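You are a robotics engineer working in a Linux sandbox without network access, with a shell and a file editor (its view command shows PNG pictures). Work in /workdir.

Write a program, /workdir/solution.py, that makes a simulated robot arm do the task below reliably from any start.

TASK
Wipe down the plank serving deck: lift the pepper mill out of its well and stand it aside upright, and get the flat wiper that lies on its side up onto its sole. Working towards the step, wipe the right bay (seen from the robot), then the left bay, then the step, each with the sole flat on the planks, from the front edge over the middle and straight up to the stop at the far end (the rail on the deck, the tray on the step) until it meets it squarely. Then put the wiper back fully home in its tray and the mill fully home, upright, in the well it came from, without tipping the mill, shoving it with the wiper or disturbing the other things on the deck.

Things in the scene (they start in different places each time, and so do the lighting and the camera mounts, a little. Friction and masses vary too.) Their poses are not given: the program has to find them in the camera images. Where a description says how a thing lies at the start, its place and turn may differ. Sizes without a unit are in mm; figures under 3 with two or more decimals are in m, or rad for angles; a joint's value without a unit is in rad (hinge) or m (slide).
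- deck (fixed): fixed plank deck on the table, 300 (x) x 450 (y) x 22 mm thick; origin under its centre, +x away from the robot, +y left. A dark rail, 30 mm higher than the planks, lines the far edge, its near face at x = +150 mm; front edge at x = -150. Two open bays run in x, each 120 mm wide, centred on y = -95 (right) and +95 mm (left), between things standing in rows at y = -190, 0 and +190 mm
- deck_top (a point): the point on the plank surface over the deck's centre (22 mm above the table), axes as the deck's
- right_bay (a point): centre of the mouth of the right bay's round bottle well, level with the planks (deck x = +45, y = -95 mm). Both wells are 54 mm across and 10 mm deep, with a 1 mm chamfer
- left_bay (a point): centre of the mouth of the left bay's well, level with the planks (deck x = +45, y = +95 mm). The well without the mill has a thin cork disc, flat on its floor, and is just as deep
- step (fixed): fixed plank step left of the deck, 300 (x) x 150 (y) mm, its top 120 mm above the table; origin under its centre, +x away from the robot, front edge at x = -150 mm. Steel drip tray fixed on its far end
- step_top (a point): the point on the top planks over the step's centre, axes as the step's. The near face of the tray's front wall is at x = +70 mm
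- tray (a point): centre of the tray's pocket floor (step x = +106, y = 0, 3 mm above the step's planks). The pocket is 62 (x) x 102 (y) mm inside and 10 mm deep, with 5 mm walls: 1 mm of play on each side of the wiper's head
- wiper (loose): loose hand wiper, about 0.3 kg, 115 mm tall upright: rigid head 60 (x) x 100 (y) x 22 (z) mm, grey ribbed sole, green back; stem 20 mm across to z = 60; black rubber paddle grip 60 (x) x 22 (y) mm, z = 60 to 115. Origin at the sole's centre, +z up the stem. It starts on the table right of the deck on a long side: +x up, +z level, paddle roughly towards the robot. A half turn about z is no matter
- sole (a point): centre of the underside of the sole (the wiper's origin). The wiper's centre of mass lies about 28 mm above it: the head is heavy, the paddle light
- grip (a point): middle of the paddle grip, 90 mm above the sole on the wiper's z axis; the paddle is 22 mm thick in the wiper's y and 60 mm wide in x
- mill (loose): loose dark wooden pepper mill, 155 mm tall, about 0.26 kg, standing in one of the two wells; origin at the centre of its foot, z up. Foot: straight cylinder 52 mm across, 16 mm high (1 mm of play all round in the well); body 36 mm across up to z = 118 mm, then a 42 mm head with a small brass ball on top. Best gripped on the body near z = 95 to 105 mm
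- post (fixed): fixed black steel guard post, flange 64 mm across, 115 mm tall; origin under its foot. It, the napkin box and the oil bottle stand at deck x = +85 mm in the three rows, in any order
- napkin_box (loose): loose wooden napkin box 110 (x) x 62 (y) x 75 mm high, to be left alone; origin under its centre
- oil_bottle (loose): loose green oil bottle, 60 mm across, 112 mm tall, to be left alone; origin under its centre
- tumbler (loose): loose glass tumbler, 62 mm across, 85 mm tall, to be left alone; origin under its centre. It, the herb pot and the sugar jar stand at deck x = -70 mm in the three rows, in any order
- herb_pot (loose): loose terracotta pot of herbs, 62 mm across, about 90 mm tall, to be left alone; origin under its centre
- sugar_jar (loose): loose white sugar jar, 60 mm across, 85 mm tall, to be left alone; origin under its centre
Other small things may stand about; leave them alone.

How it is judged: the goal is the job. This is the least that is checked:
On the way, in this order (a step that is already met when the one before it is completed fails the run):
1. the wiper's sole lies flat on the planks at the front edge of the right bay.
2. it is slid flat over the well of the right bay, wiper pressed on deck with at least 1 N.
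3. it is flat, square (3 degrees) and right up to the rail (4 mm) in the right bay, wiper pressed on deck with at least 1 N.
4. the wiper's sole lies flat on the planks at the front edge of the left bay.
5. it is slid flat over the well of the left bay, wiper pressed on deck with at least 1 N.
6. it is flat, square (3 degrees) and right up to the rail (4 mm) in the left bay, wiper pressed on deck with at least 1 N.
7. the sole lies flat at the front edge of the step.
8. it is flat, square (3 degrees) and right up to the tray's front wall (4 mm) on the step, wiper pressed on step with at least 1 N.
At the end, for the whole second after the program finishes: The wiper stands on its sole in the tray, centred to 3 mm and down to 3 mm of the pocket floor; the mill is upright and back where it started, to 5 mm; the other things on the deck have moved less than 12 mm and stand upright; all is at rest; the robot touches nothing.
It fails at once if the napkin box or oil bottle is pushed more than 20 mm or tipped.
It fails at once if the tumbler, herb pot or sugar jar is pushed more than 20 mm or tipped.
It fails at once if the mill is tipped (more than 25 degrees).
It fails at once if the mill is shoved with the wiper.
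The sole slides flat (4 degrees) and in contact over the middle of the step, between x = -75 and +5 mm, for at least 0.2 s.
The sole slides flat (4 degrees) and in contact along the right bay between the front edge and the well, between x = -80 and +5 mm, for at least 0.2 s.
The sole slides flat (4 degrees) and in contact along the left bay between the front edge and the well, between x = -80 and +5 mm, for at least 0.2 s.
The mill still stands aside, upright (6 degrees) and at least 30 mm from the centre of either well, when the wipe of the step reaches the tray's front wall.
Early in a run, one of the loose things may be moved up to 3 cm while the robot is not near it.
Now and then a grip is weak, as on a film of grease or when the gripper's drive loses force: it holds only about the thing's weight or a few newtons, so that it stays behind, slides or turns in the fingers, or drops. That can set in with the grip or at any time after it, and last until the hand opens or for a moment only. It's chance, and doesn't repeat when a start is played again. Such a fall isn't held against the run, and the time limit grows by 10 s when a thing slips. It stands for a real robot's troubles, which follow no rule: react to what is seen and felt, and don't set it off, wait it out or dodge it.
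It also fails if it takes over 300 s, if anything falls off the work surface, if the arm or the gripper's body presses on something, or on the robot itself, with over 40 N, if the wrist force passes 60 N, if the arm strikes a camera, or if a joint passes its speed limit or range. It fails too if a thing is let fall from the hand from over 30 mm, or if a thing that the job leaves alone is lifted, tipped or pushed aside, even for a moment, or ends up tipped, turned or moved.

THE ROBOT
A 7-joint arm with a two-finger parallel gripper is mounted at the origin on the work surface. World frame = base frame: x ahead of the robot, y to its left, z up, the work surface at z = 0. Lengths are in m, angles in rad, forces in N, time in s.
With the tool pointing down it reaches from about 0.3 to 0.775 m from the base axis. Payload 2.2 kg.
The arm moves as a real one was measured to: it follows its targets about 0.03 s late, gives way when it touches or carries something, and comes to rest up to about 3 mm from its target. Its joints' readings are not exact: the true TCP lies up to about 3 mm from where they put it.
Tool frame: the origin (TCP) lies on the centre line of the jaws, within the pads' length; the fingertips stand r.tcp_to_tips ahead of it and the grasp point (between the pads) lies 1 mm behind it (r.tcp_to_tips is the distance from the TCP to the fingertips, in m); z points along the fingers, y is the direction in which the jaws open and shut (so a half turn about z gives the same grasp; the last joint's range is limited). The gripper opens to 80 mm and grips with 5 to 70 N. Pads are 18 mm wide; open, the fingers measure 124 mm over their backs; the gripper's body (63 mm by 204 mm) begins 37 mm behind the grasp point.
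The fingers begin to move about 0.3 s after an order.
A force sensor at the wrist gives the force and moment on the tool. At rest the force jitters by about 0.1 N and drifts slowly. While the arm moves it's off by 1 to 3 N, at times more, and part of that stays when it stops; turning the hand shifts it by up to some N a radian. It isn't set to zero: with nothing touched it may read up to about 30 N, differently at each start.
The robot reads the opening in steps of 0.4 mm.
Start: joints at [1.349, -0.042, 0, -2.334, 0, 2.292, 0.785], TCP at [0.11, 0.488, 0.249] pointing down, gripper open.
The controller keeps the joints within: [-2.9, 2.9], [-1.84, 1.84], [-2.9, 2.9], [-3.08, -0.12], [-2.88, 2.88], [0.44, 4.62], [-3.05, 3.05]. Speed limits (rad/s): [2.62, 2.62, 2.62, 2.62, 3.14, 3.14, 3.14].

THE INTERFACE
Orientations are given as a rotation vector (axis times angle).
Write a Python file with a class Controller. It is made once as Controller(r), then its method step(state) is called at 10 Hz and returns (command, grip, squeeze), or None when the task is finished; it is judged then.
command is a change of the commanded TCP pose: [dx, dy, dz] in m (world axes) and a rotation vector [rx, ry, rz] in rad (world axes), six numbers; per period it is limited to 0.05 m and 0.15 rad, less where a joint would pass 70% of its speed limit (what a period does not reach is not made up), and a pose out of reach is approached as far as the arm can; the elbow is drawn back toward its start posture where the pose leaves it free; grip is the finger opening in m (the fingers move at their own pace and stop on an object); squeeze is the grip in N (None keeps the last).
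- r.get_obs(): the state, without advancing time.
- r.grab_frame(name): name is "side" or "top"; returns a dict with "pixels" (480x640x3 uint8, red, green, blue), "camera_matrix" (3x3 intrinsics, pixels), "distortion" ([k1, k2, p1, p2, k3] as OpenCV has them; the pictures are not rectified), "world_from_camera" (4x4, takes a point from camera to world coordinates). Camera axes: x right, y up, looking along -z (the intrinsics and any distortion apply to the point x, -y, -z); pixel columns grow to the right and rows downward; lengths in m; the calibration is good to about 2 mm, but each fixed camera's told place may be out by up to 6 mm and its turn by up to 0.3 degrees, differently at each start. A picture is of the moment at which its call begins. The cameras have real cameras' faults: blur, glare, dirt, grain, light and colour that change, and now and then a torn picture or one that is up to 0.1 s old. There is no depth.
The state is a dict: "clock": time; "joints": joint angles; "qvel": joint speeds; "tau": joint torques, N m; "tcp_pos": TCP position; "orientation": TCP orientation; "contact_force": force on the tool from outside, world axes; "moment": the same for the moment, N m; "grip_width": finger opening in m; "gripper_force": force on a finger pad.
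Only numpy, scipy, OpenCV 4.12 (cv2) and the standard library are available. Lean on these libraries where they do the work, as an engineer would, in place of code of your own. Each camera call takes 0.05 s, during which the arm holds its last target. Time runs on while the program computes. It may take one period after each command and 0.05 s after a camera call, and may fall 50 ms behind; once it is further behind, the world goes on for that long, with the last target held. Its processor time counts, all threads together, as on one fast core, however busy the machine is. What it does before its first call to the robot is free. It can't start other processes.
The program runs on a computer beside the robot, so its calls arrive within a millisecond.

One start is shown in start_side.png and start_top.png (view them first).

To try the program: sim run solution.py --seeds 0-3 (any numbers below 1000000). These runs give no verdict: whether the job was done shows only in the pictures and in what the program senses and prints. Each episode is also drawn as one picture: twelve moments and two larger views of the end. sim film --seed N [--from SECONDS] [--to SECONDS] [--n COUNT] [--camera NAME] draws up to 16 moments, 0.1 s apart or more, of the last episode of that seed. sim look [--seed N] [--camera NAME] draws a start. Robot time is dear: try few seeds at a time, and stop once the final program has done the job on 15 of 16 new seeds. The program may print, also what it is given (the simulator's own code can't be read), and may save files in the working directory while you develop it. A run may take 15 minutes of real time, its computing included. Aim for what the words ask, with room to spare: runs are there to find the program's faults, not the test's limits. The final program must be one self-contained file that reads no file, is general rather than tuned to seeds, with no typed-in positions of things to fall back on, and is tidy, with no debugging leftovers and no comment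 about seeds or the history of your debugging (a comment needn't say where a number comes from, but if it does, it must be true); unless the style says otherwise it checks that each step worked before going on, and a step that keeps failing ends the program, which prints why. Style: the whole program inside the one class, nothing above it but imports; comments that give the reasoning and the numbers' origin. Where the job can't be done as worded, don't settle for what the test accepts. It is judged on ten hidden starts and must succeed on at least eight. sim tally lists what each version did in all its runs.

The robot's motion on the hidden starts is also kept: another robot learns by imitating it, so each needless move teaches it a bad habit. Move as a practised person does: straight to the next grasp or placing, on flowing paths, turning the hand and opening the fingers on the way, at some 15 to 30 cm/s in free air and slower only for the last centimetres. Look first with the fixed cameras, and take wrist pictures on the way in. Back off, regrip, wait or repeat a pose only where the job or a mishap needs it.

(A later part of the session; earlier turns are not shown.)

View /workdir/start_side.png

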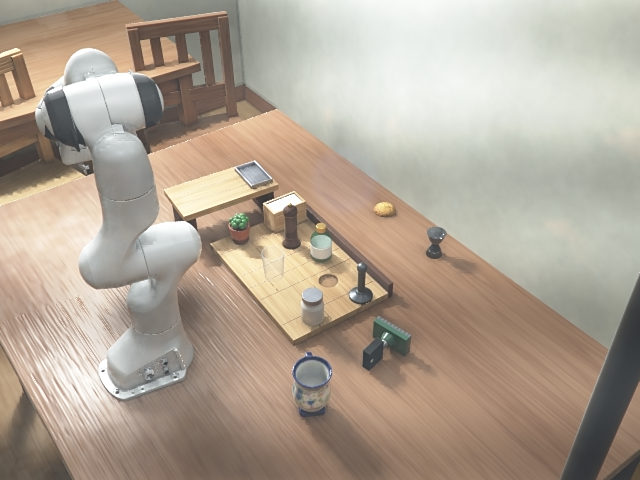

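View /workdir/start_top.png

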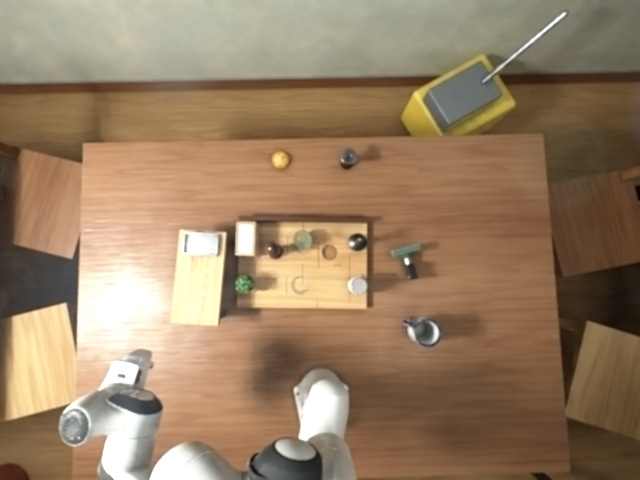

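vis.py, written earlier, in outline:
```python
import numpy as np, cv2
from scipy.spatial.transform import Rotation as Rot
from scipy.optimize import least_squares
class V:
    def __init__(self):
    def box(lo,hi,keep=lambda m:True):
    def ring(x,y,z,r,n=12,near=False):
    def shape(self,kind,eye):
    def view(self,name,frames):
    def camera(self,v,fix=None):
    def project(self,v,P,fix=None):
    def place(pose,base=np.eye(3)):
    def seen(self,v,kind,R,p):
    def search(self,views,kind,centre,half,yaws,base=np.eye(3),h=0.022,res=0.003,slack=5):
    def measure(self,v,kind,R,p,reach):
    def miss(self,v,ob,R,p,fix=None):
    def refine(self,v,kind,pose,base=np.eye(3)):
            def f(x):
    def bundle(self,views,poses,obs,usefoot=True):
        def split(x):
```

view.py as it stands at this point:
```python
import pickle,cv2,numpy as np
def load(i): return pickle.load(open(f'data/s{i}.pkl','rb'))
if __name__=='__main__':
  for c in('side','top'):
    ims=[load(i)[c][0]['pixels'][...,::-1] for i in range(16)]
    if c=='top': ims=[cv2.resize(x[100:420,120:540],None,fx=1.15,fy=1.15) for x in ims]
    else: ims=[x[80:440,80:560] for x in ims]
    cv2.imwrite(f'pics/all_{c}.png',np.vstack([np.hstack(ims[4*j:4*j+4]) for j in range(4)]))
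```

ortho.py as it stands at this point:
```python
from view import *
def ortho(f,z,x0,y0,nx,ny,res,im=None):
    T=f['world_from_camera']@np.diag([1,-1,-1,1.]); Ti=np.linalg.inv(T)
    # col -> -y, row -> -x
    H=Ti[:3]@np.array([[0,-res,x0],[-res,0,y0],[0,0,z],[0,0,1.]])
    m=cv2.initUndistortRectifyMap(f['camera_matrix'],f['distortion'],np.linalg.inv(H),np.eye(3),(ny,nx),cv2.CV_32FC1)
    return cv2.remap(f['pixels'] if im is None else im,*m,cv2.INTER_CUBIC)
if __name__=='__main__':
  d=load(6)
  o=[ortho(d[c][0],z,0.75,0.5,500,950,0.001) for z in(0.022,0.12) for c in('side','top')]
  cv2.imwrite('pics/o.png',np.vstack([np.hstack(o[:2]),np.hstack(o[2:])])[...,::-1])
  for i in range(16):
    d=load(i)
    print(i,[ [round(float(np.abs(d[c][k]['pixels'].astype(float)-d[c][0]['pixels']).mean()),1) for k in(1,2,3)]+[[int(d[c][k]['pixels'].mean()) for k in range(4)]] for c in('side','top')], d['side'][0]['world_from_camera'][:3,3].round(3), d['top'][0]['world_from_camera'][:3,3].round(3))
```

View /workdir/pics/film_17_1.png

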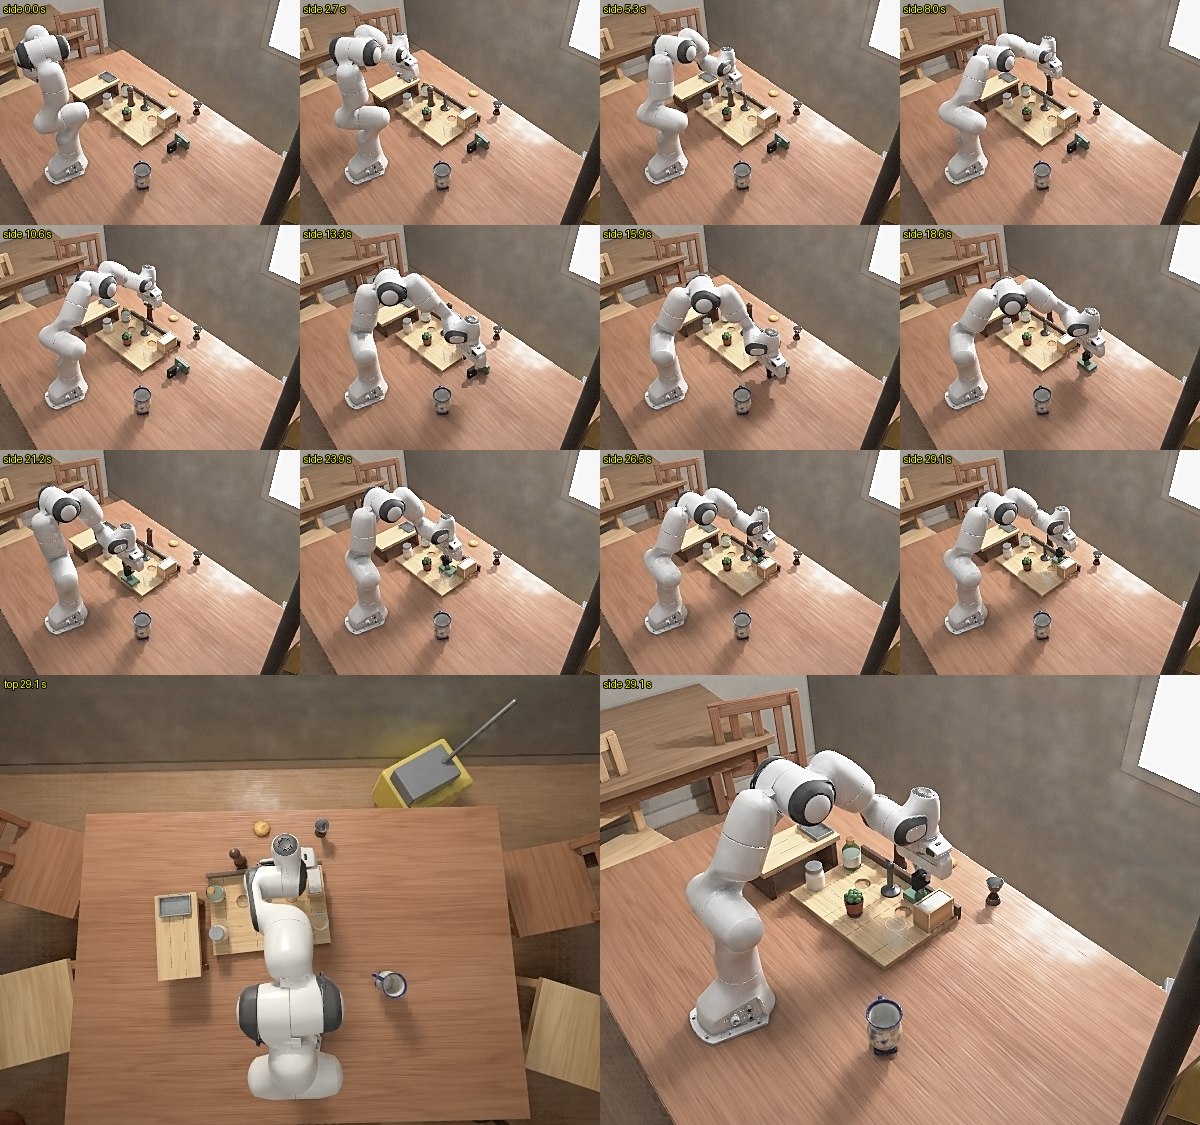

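```bash
cd /workdir; cat > crops.py <<'E'
import pickle,sys,cv2,numpy as np
from vis import V
fr=pickle.load(open(sys.argv[1],'rb'))[1]; s=V(); T=[]
for tag,st,f in fr[1:]:
    v=s.view('side',f['side']); u=s.project(v,st['tcp_pos'][None]-[0,0,.04])[0].astype(int)
    im=cv2.copyMakeBorder(v['raw'].astype(np.uint8),60,60,60,60,0)[u[1]:u[1]+120,u[0]+10:u[0]+110,::-1]
    im=cv2.resize(im,None,fx=4.5,fy=4.5,interpolation=cv2.INTER_CUBIC); cv2.putText(im,'%s %.1f'%(tag,st['clock']),(5,20),0,.7,(255,0,0),2); T.append(im)
while len(T)%4: T.append(T[0]*0)
cv2.imwrite('pics/o.png',np.vstack([np.hstack(T[i:i+4]) for i in range(0,len(T),4)]))
E
python3 crops.py logs/$(ls logs|tail -1)
```

View /workdir/pics/o.png

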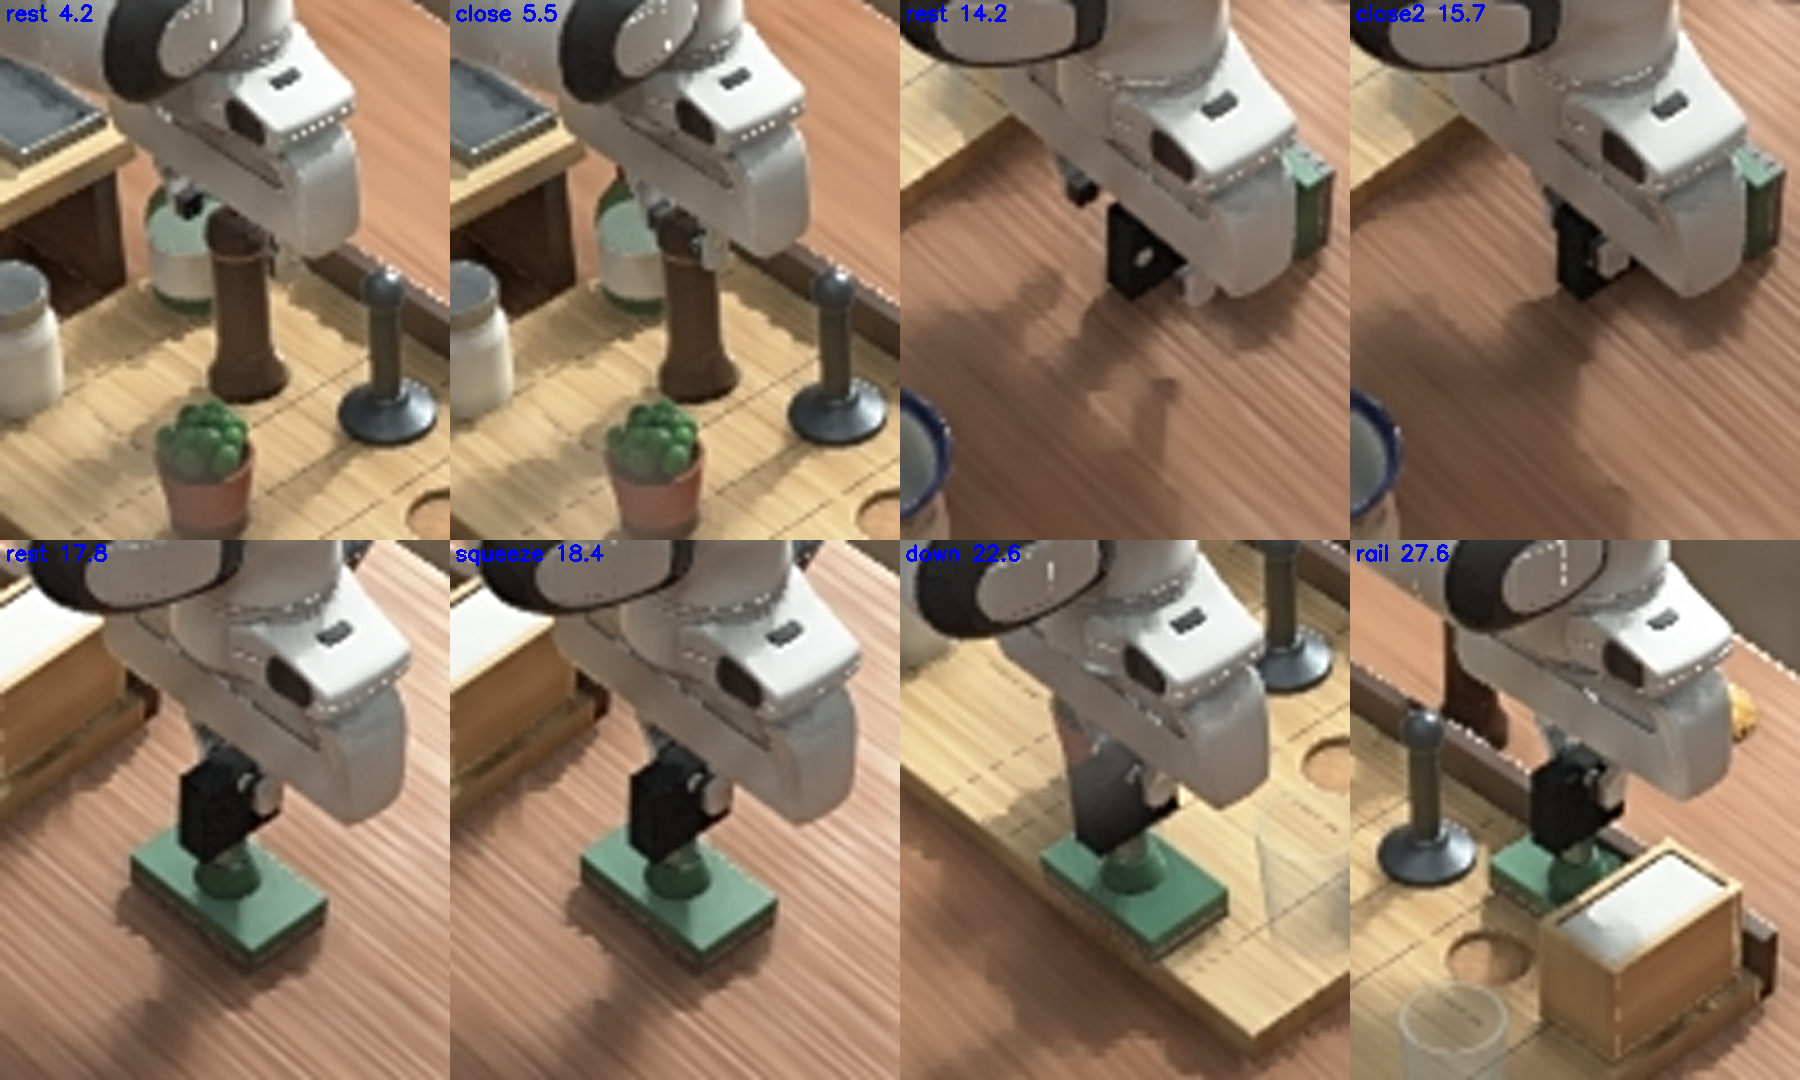

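```bash
cd /workdir; cat > t5.py <<'E'
from vis import *; from view import load; import pickle
res=pickle.load(open('res.pkl','rb')); T=[];C=[]
for i in range(16):
    d=load(i); s=V(); vs=[s.view(c,d[c]) for c in('side','top')]
    R,p=s.place(res[i]['deck'][0][0]); x,y=np.meshgrid(np.arange(170,-170,-1.),np.arange(240,-240,-1.),indexing='ij')
    im=cv2.remap(vs[0]['raw'],s.project(vs[0],np.dstack([x,y,0*x+22])/1000@R.T+p).astype(np.float32),None,cv2.INTER_CUBIC); im=(im/im.mean()*130).clip(0,255).astype(np.uint8)
    for a in(-70,85):
        for b in(-190,0,190): cv2.circle(im,(240-b,170-a),31,(0,0,255))
    T.append(im)
    x,y=np.meshgrid(np.arange(900,100,-5.),np.arange(500,-600,-5.),indexing='ij'); M=[]
    for v in vs:
        im=cv2.remap(cv2.GaussianBlur(v['im'],(0,0),1),s.project(v,np.dstack([x,y,0*x+20])/1000).astype(np.float32),None,cv2.INTER_LINEAR)
        f=np.dstack([(im[...,0]-im[...,1])*6,(im[...,1]-im[...,2])*6,im[...,1]*1.])
        u=np.clip(f*40+[80,80,-80],0,255).astype(np.uint8)
        dv=(u-cv2.medianBlur(u,41).astype(float))/40
        M.append(np.linalg.norm(dv,axis=2))
    C.append(cv2.resize(cv2.applyColorMap((M[1]*200).clip(0,255).astype(np.uint8),cv2.COLORMAP_JET),None,fx=2.2,fy=2.2))
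cv2.imwrite('pics/o.png',np.vstack([np.hstack(T[i:i+4]) for i in range(0,16,4)])[...,::-1])
cv2.imwrite('pics/o2.png',np.vstack([np.hstack(C[i:i+4]) for i in range(0,16,4)]))
E
python3 t5.py
```

View /workdir/pics/o.png

View /workdir/pics/o2.png

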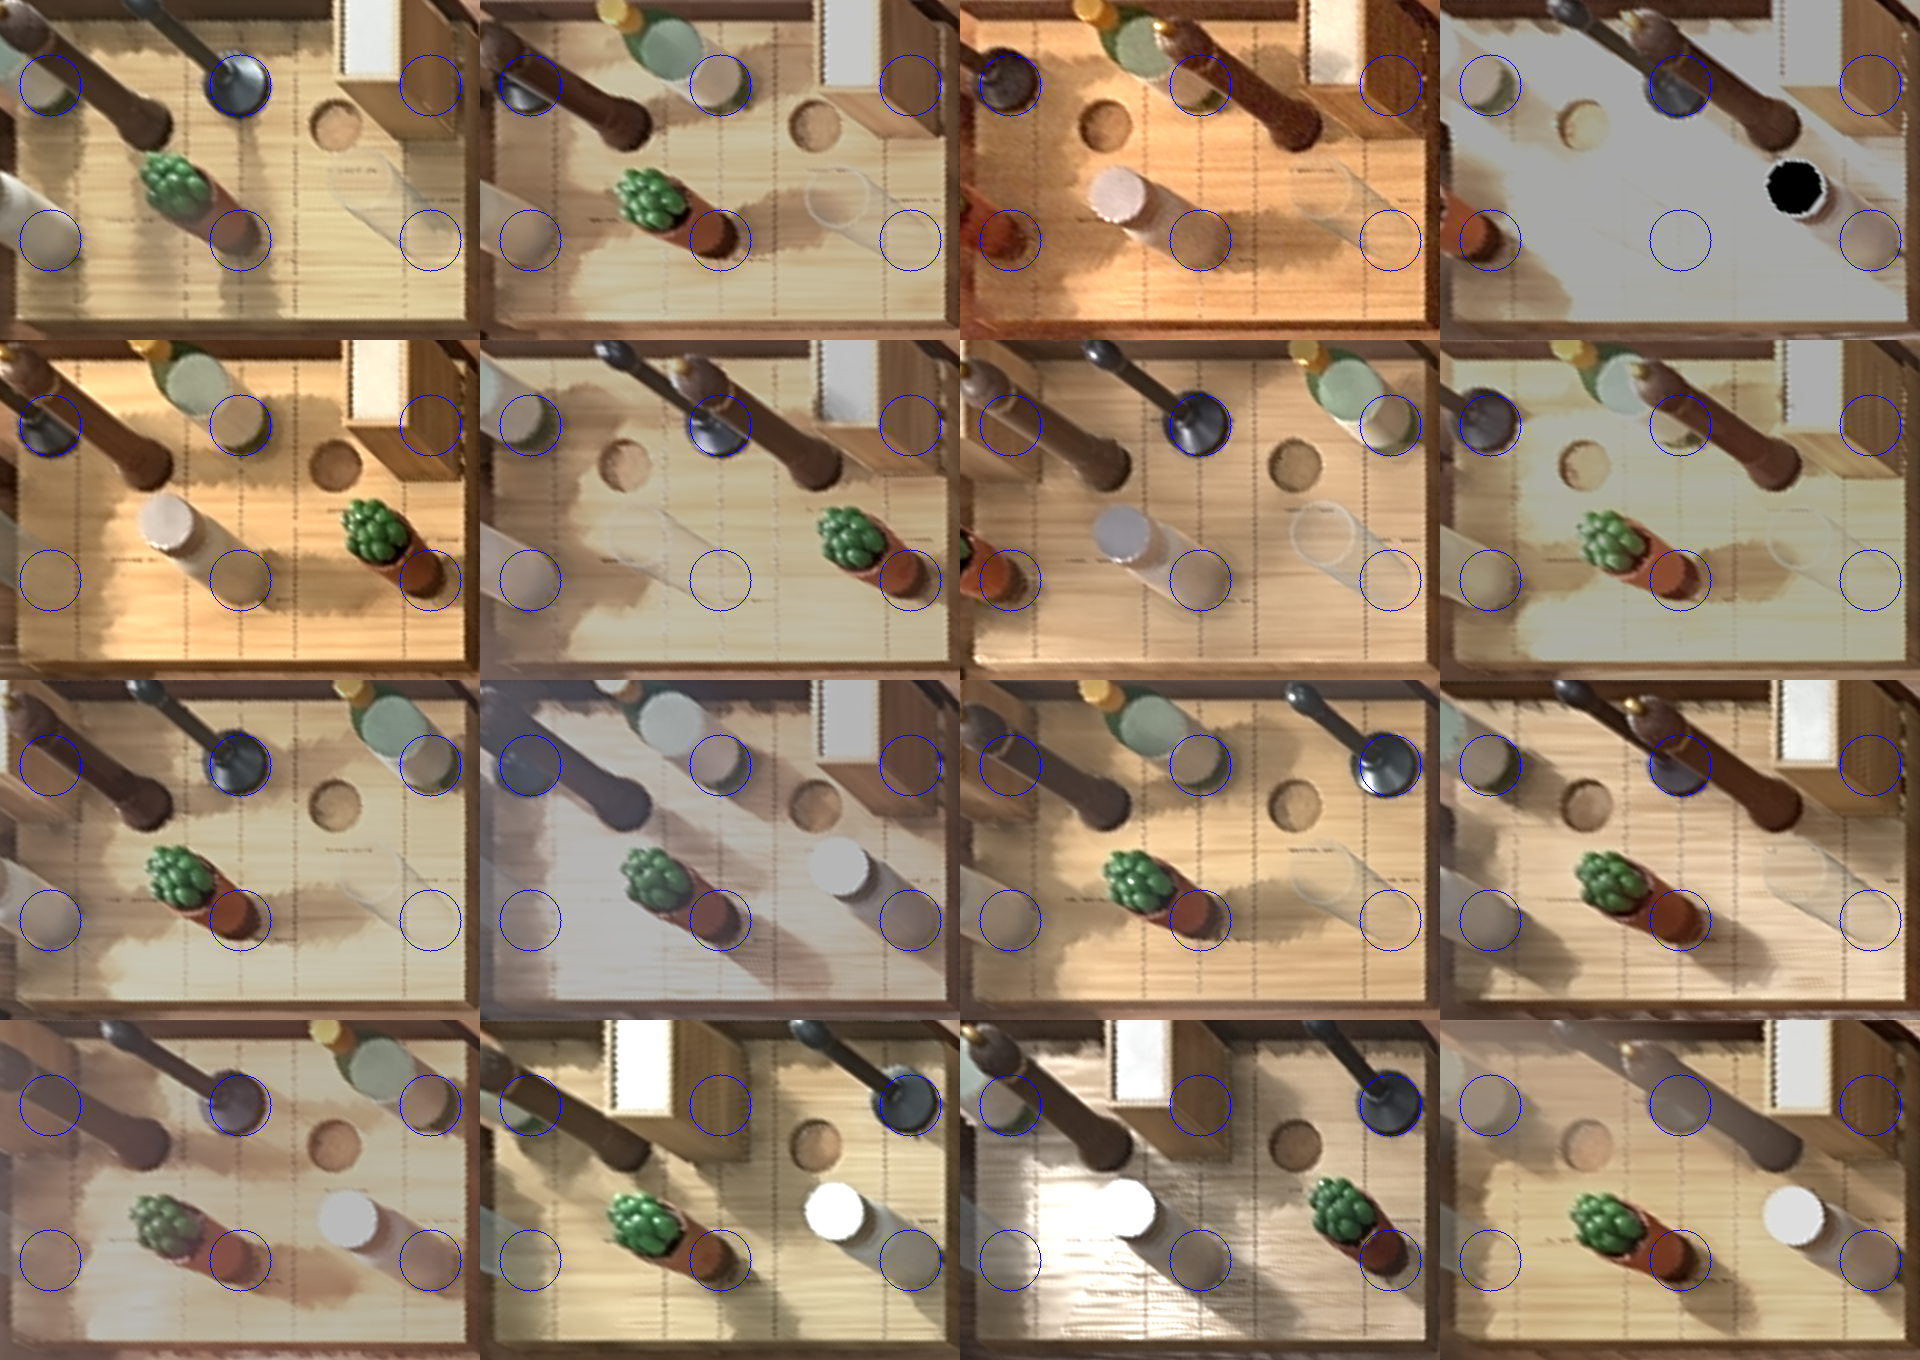

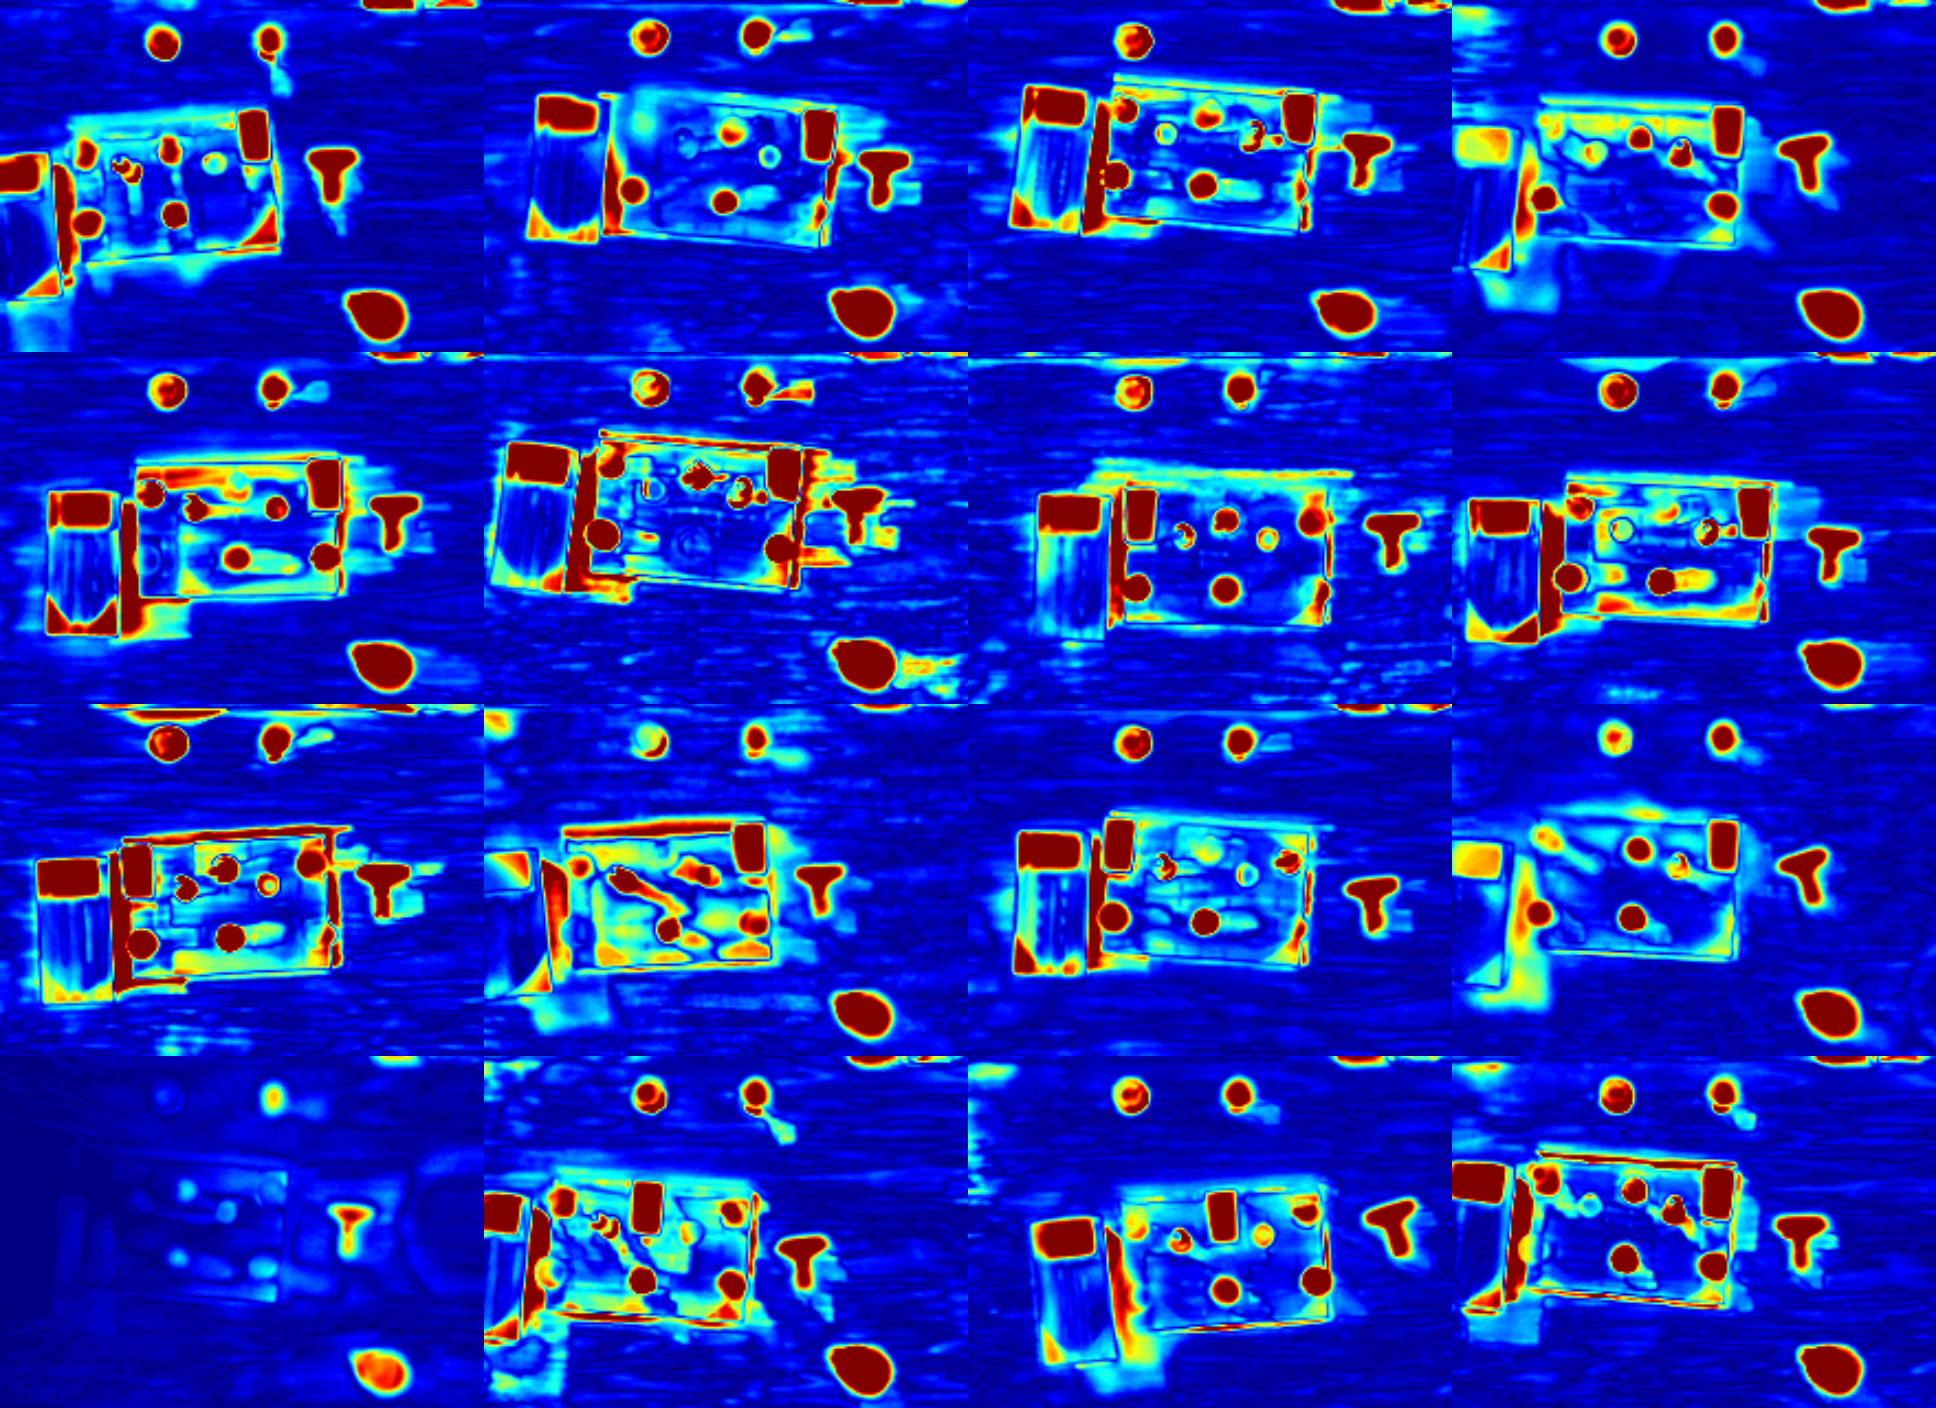

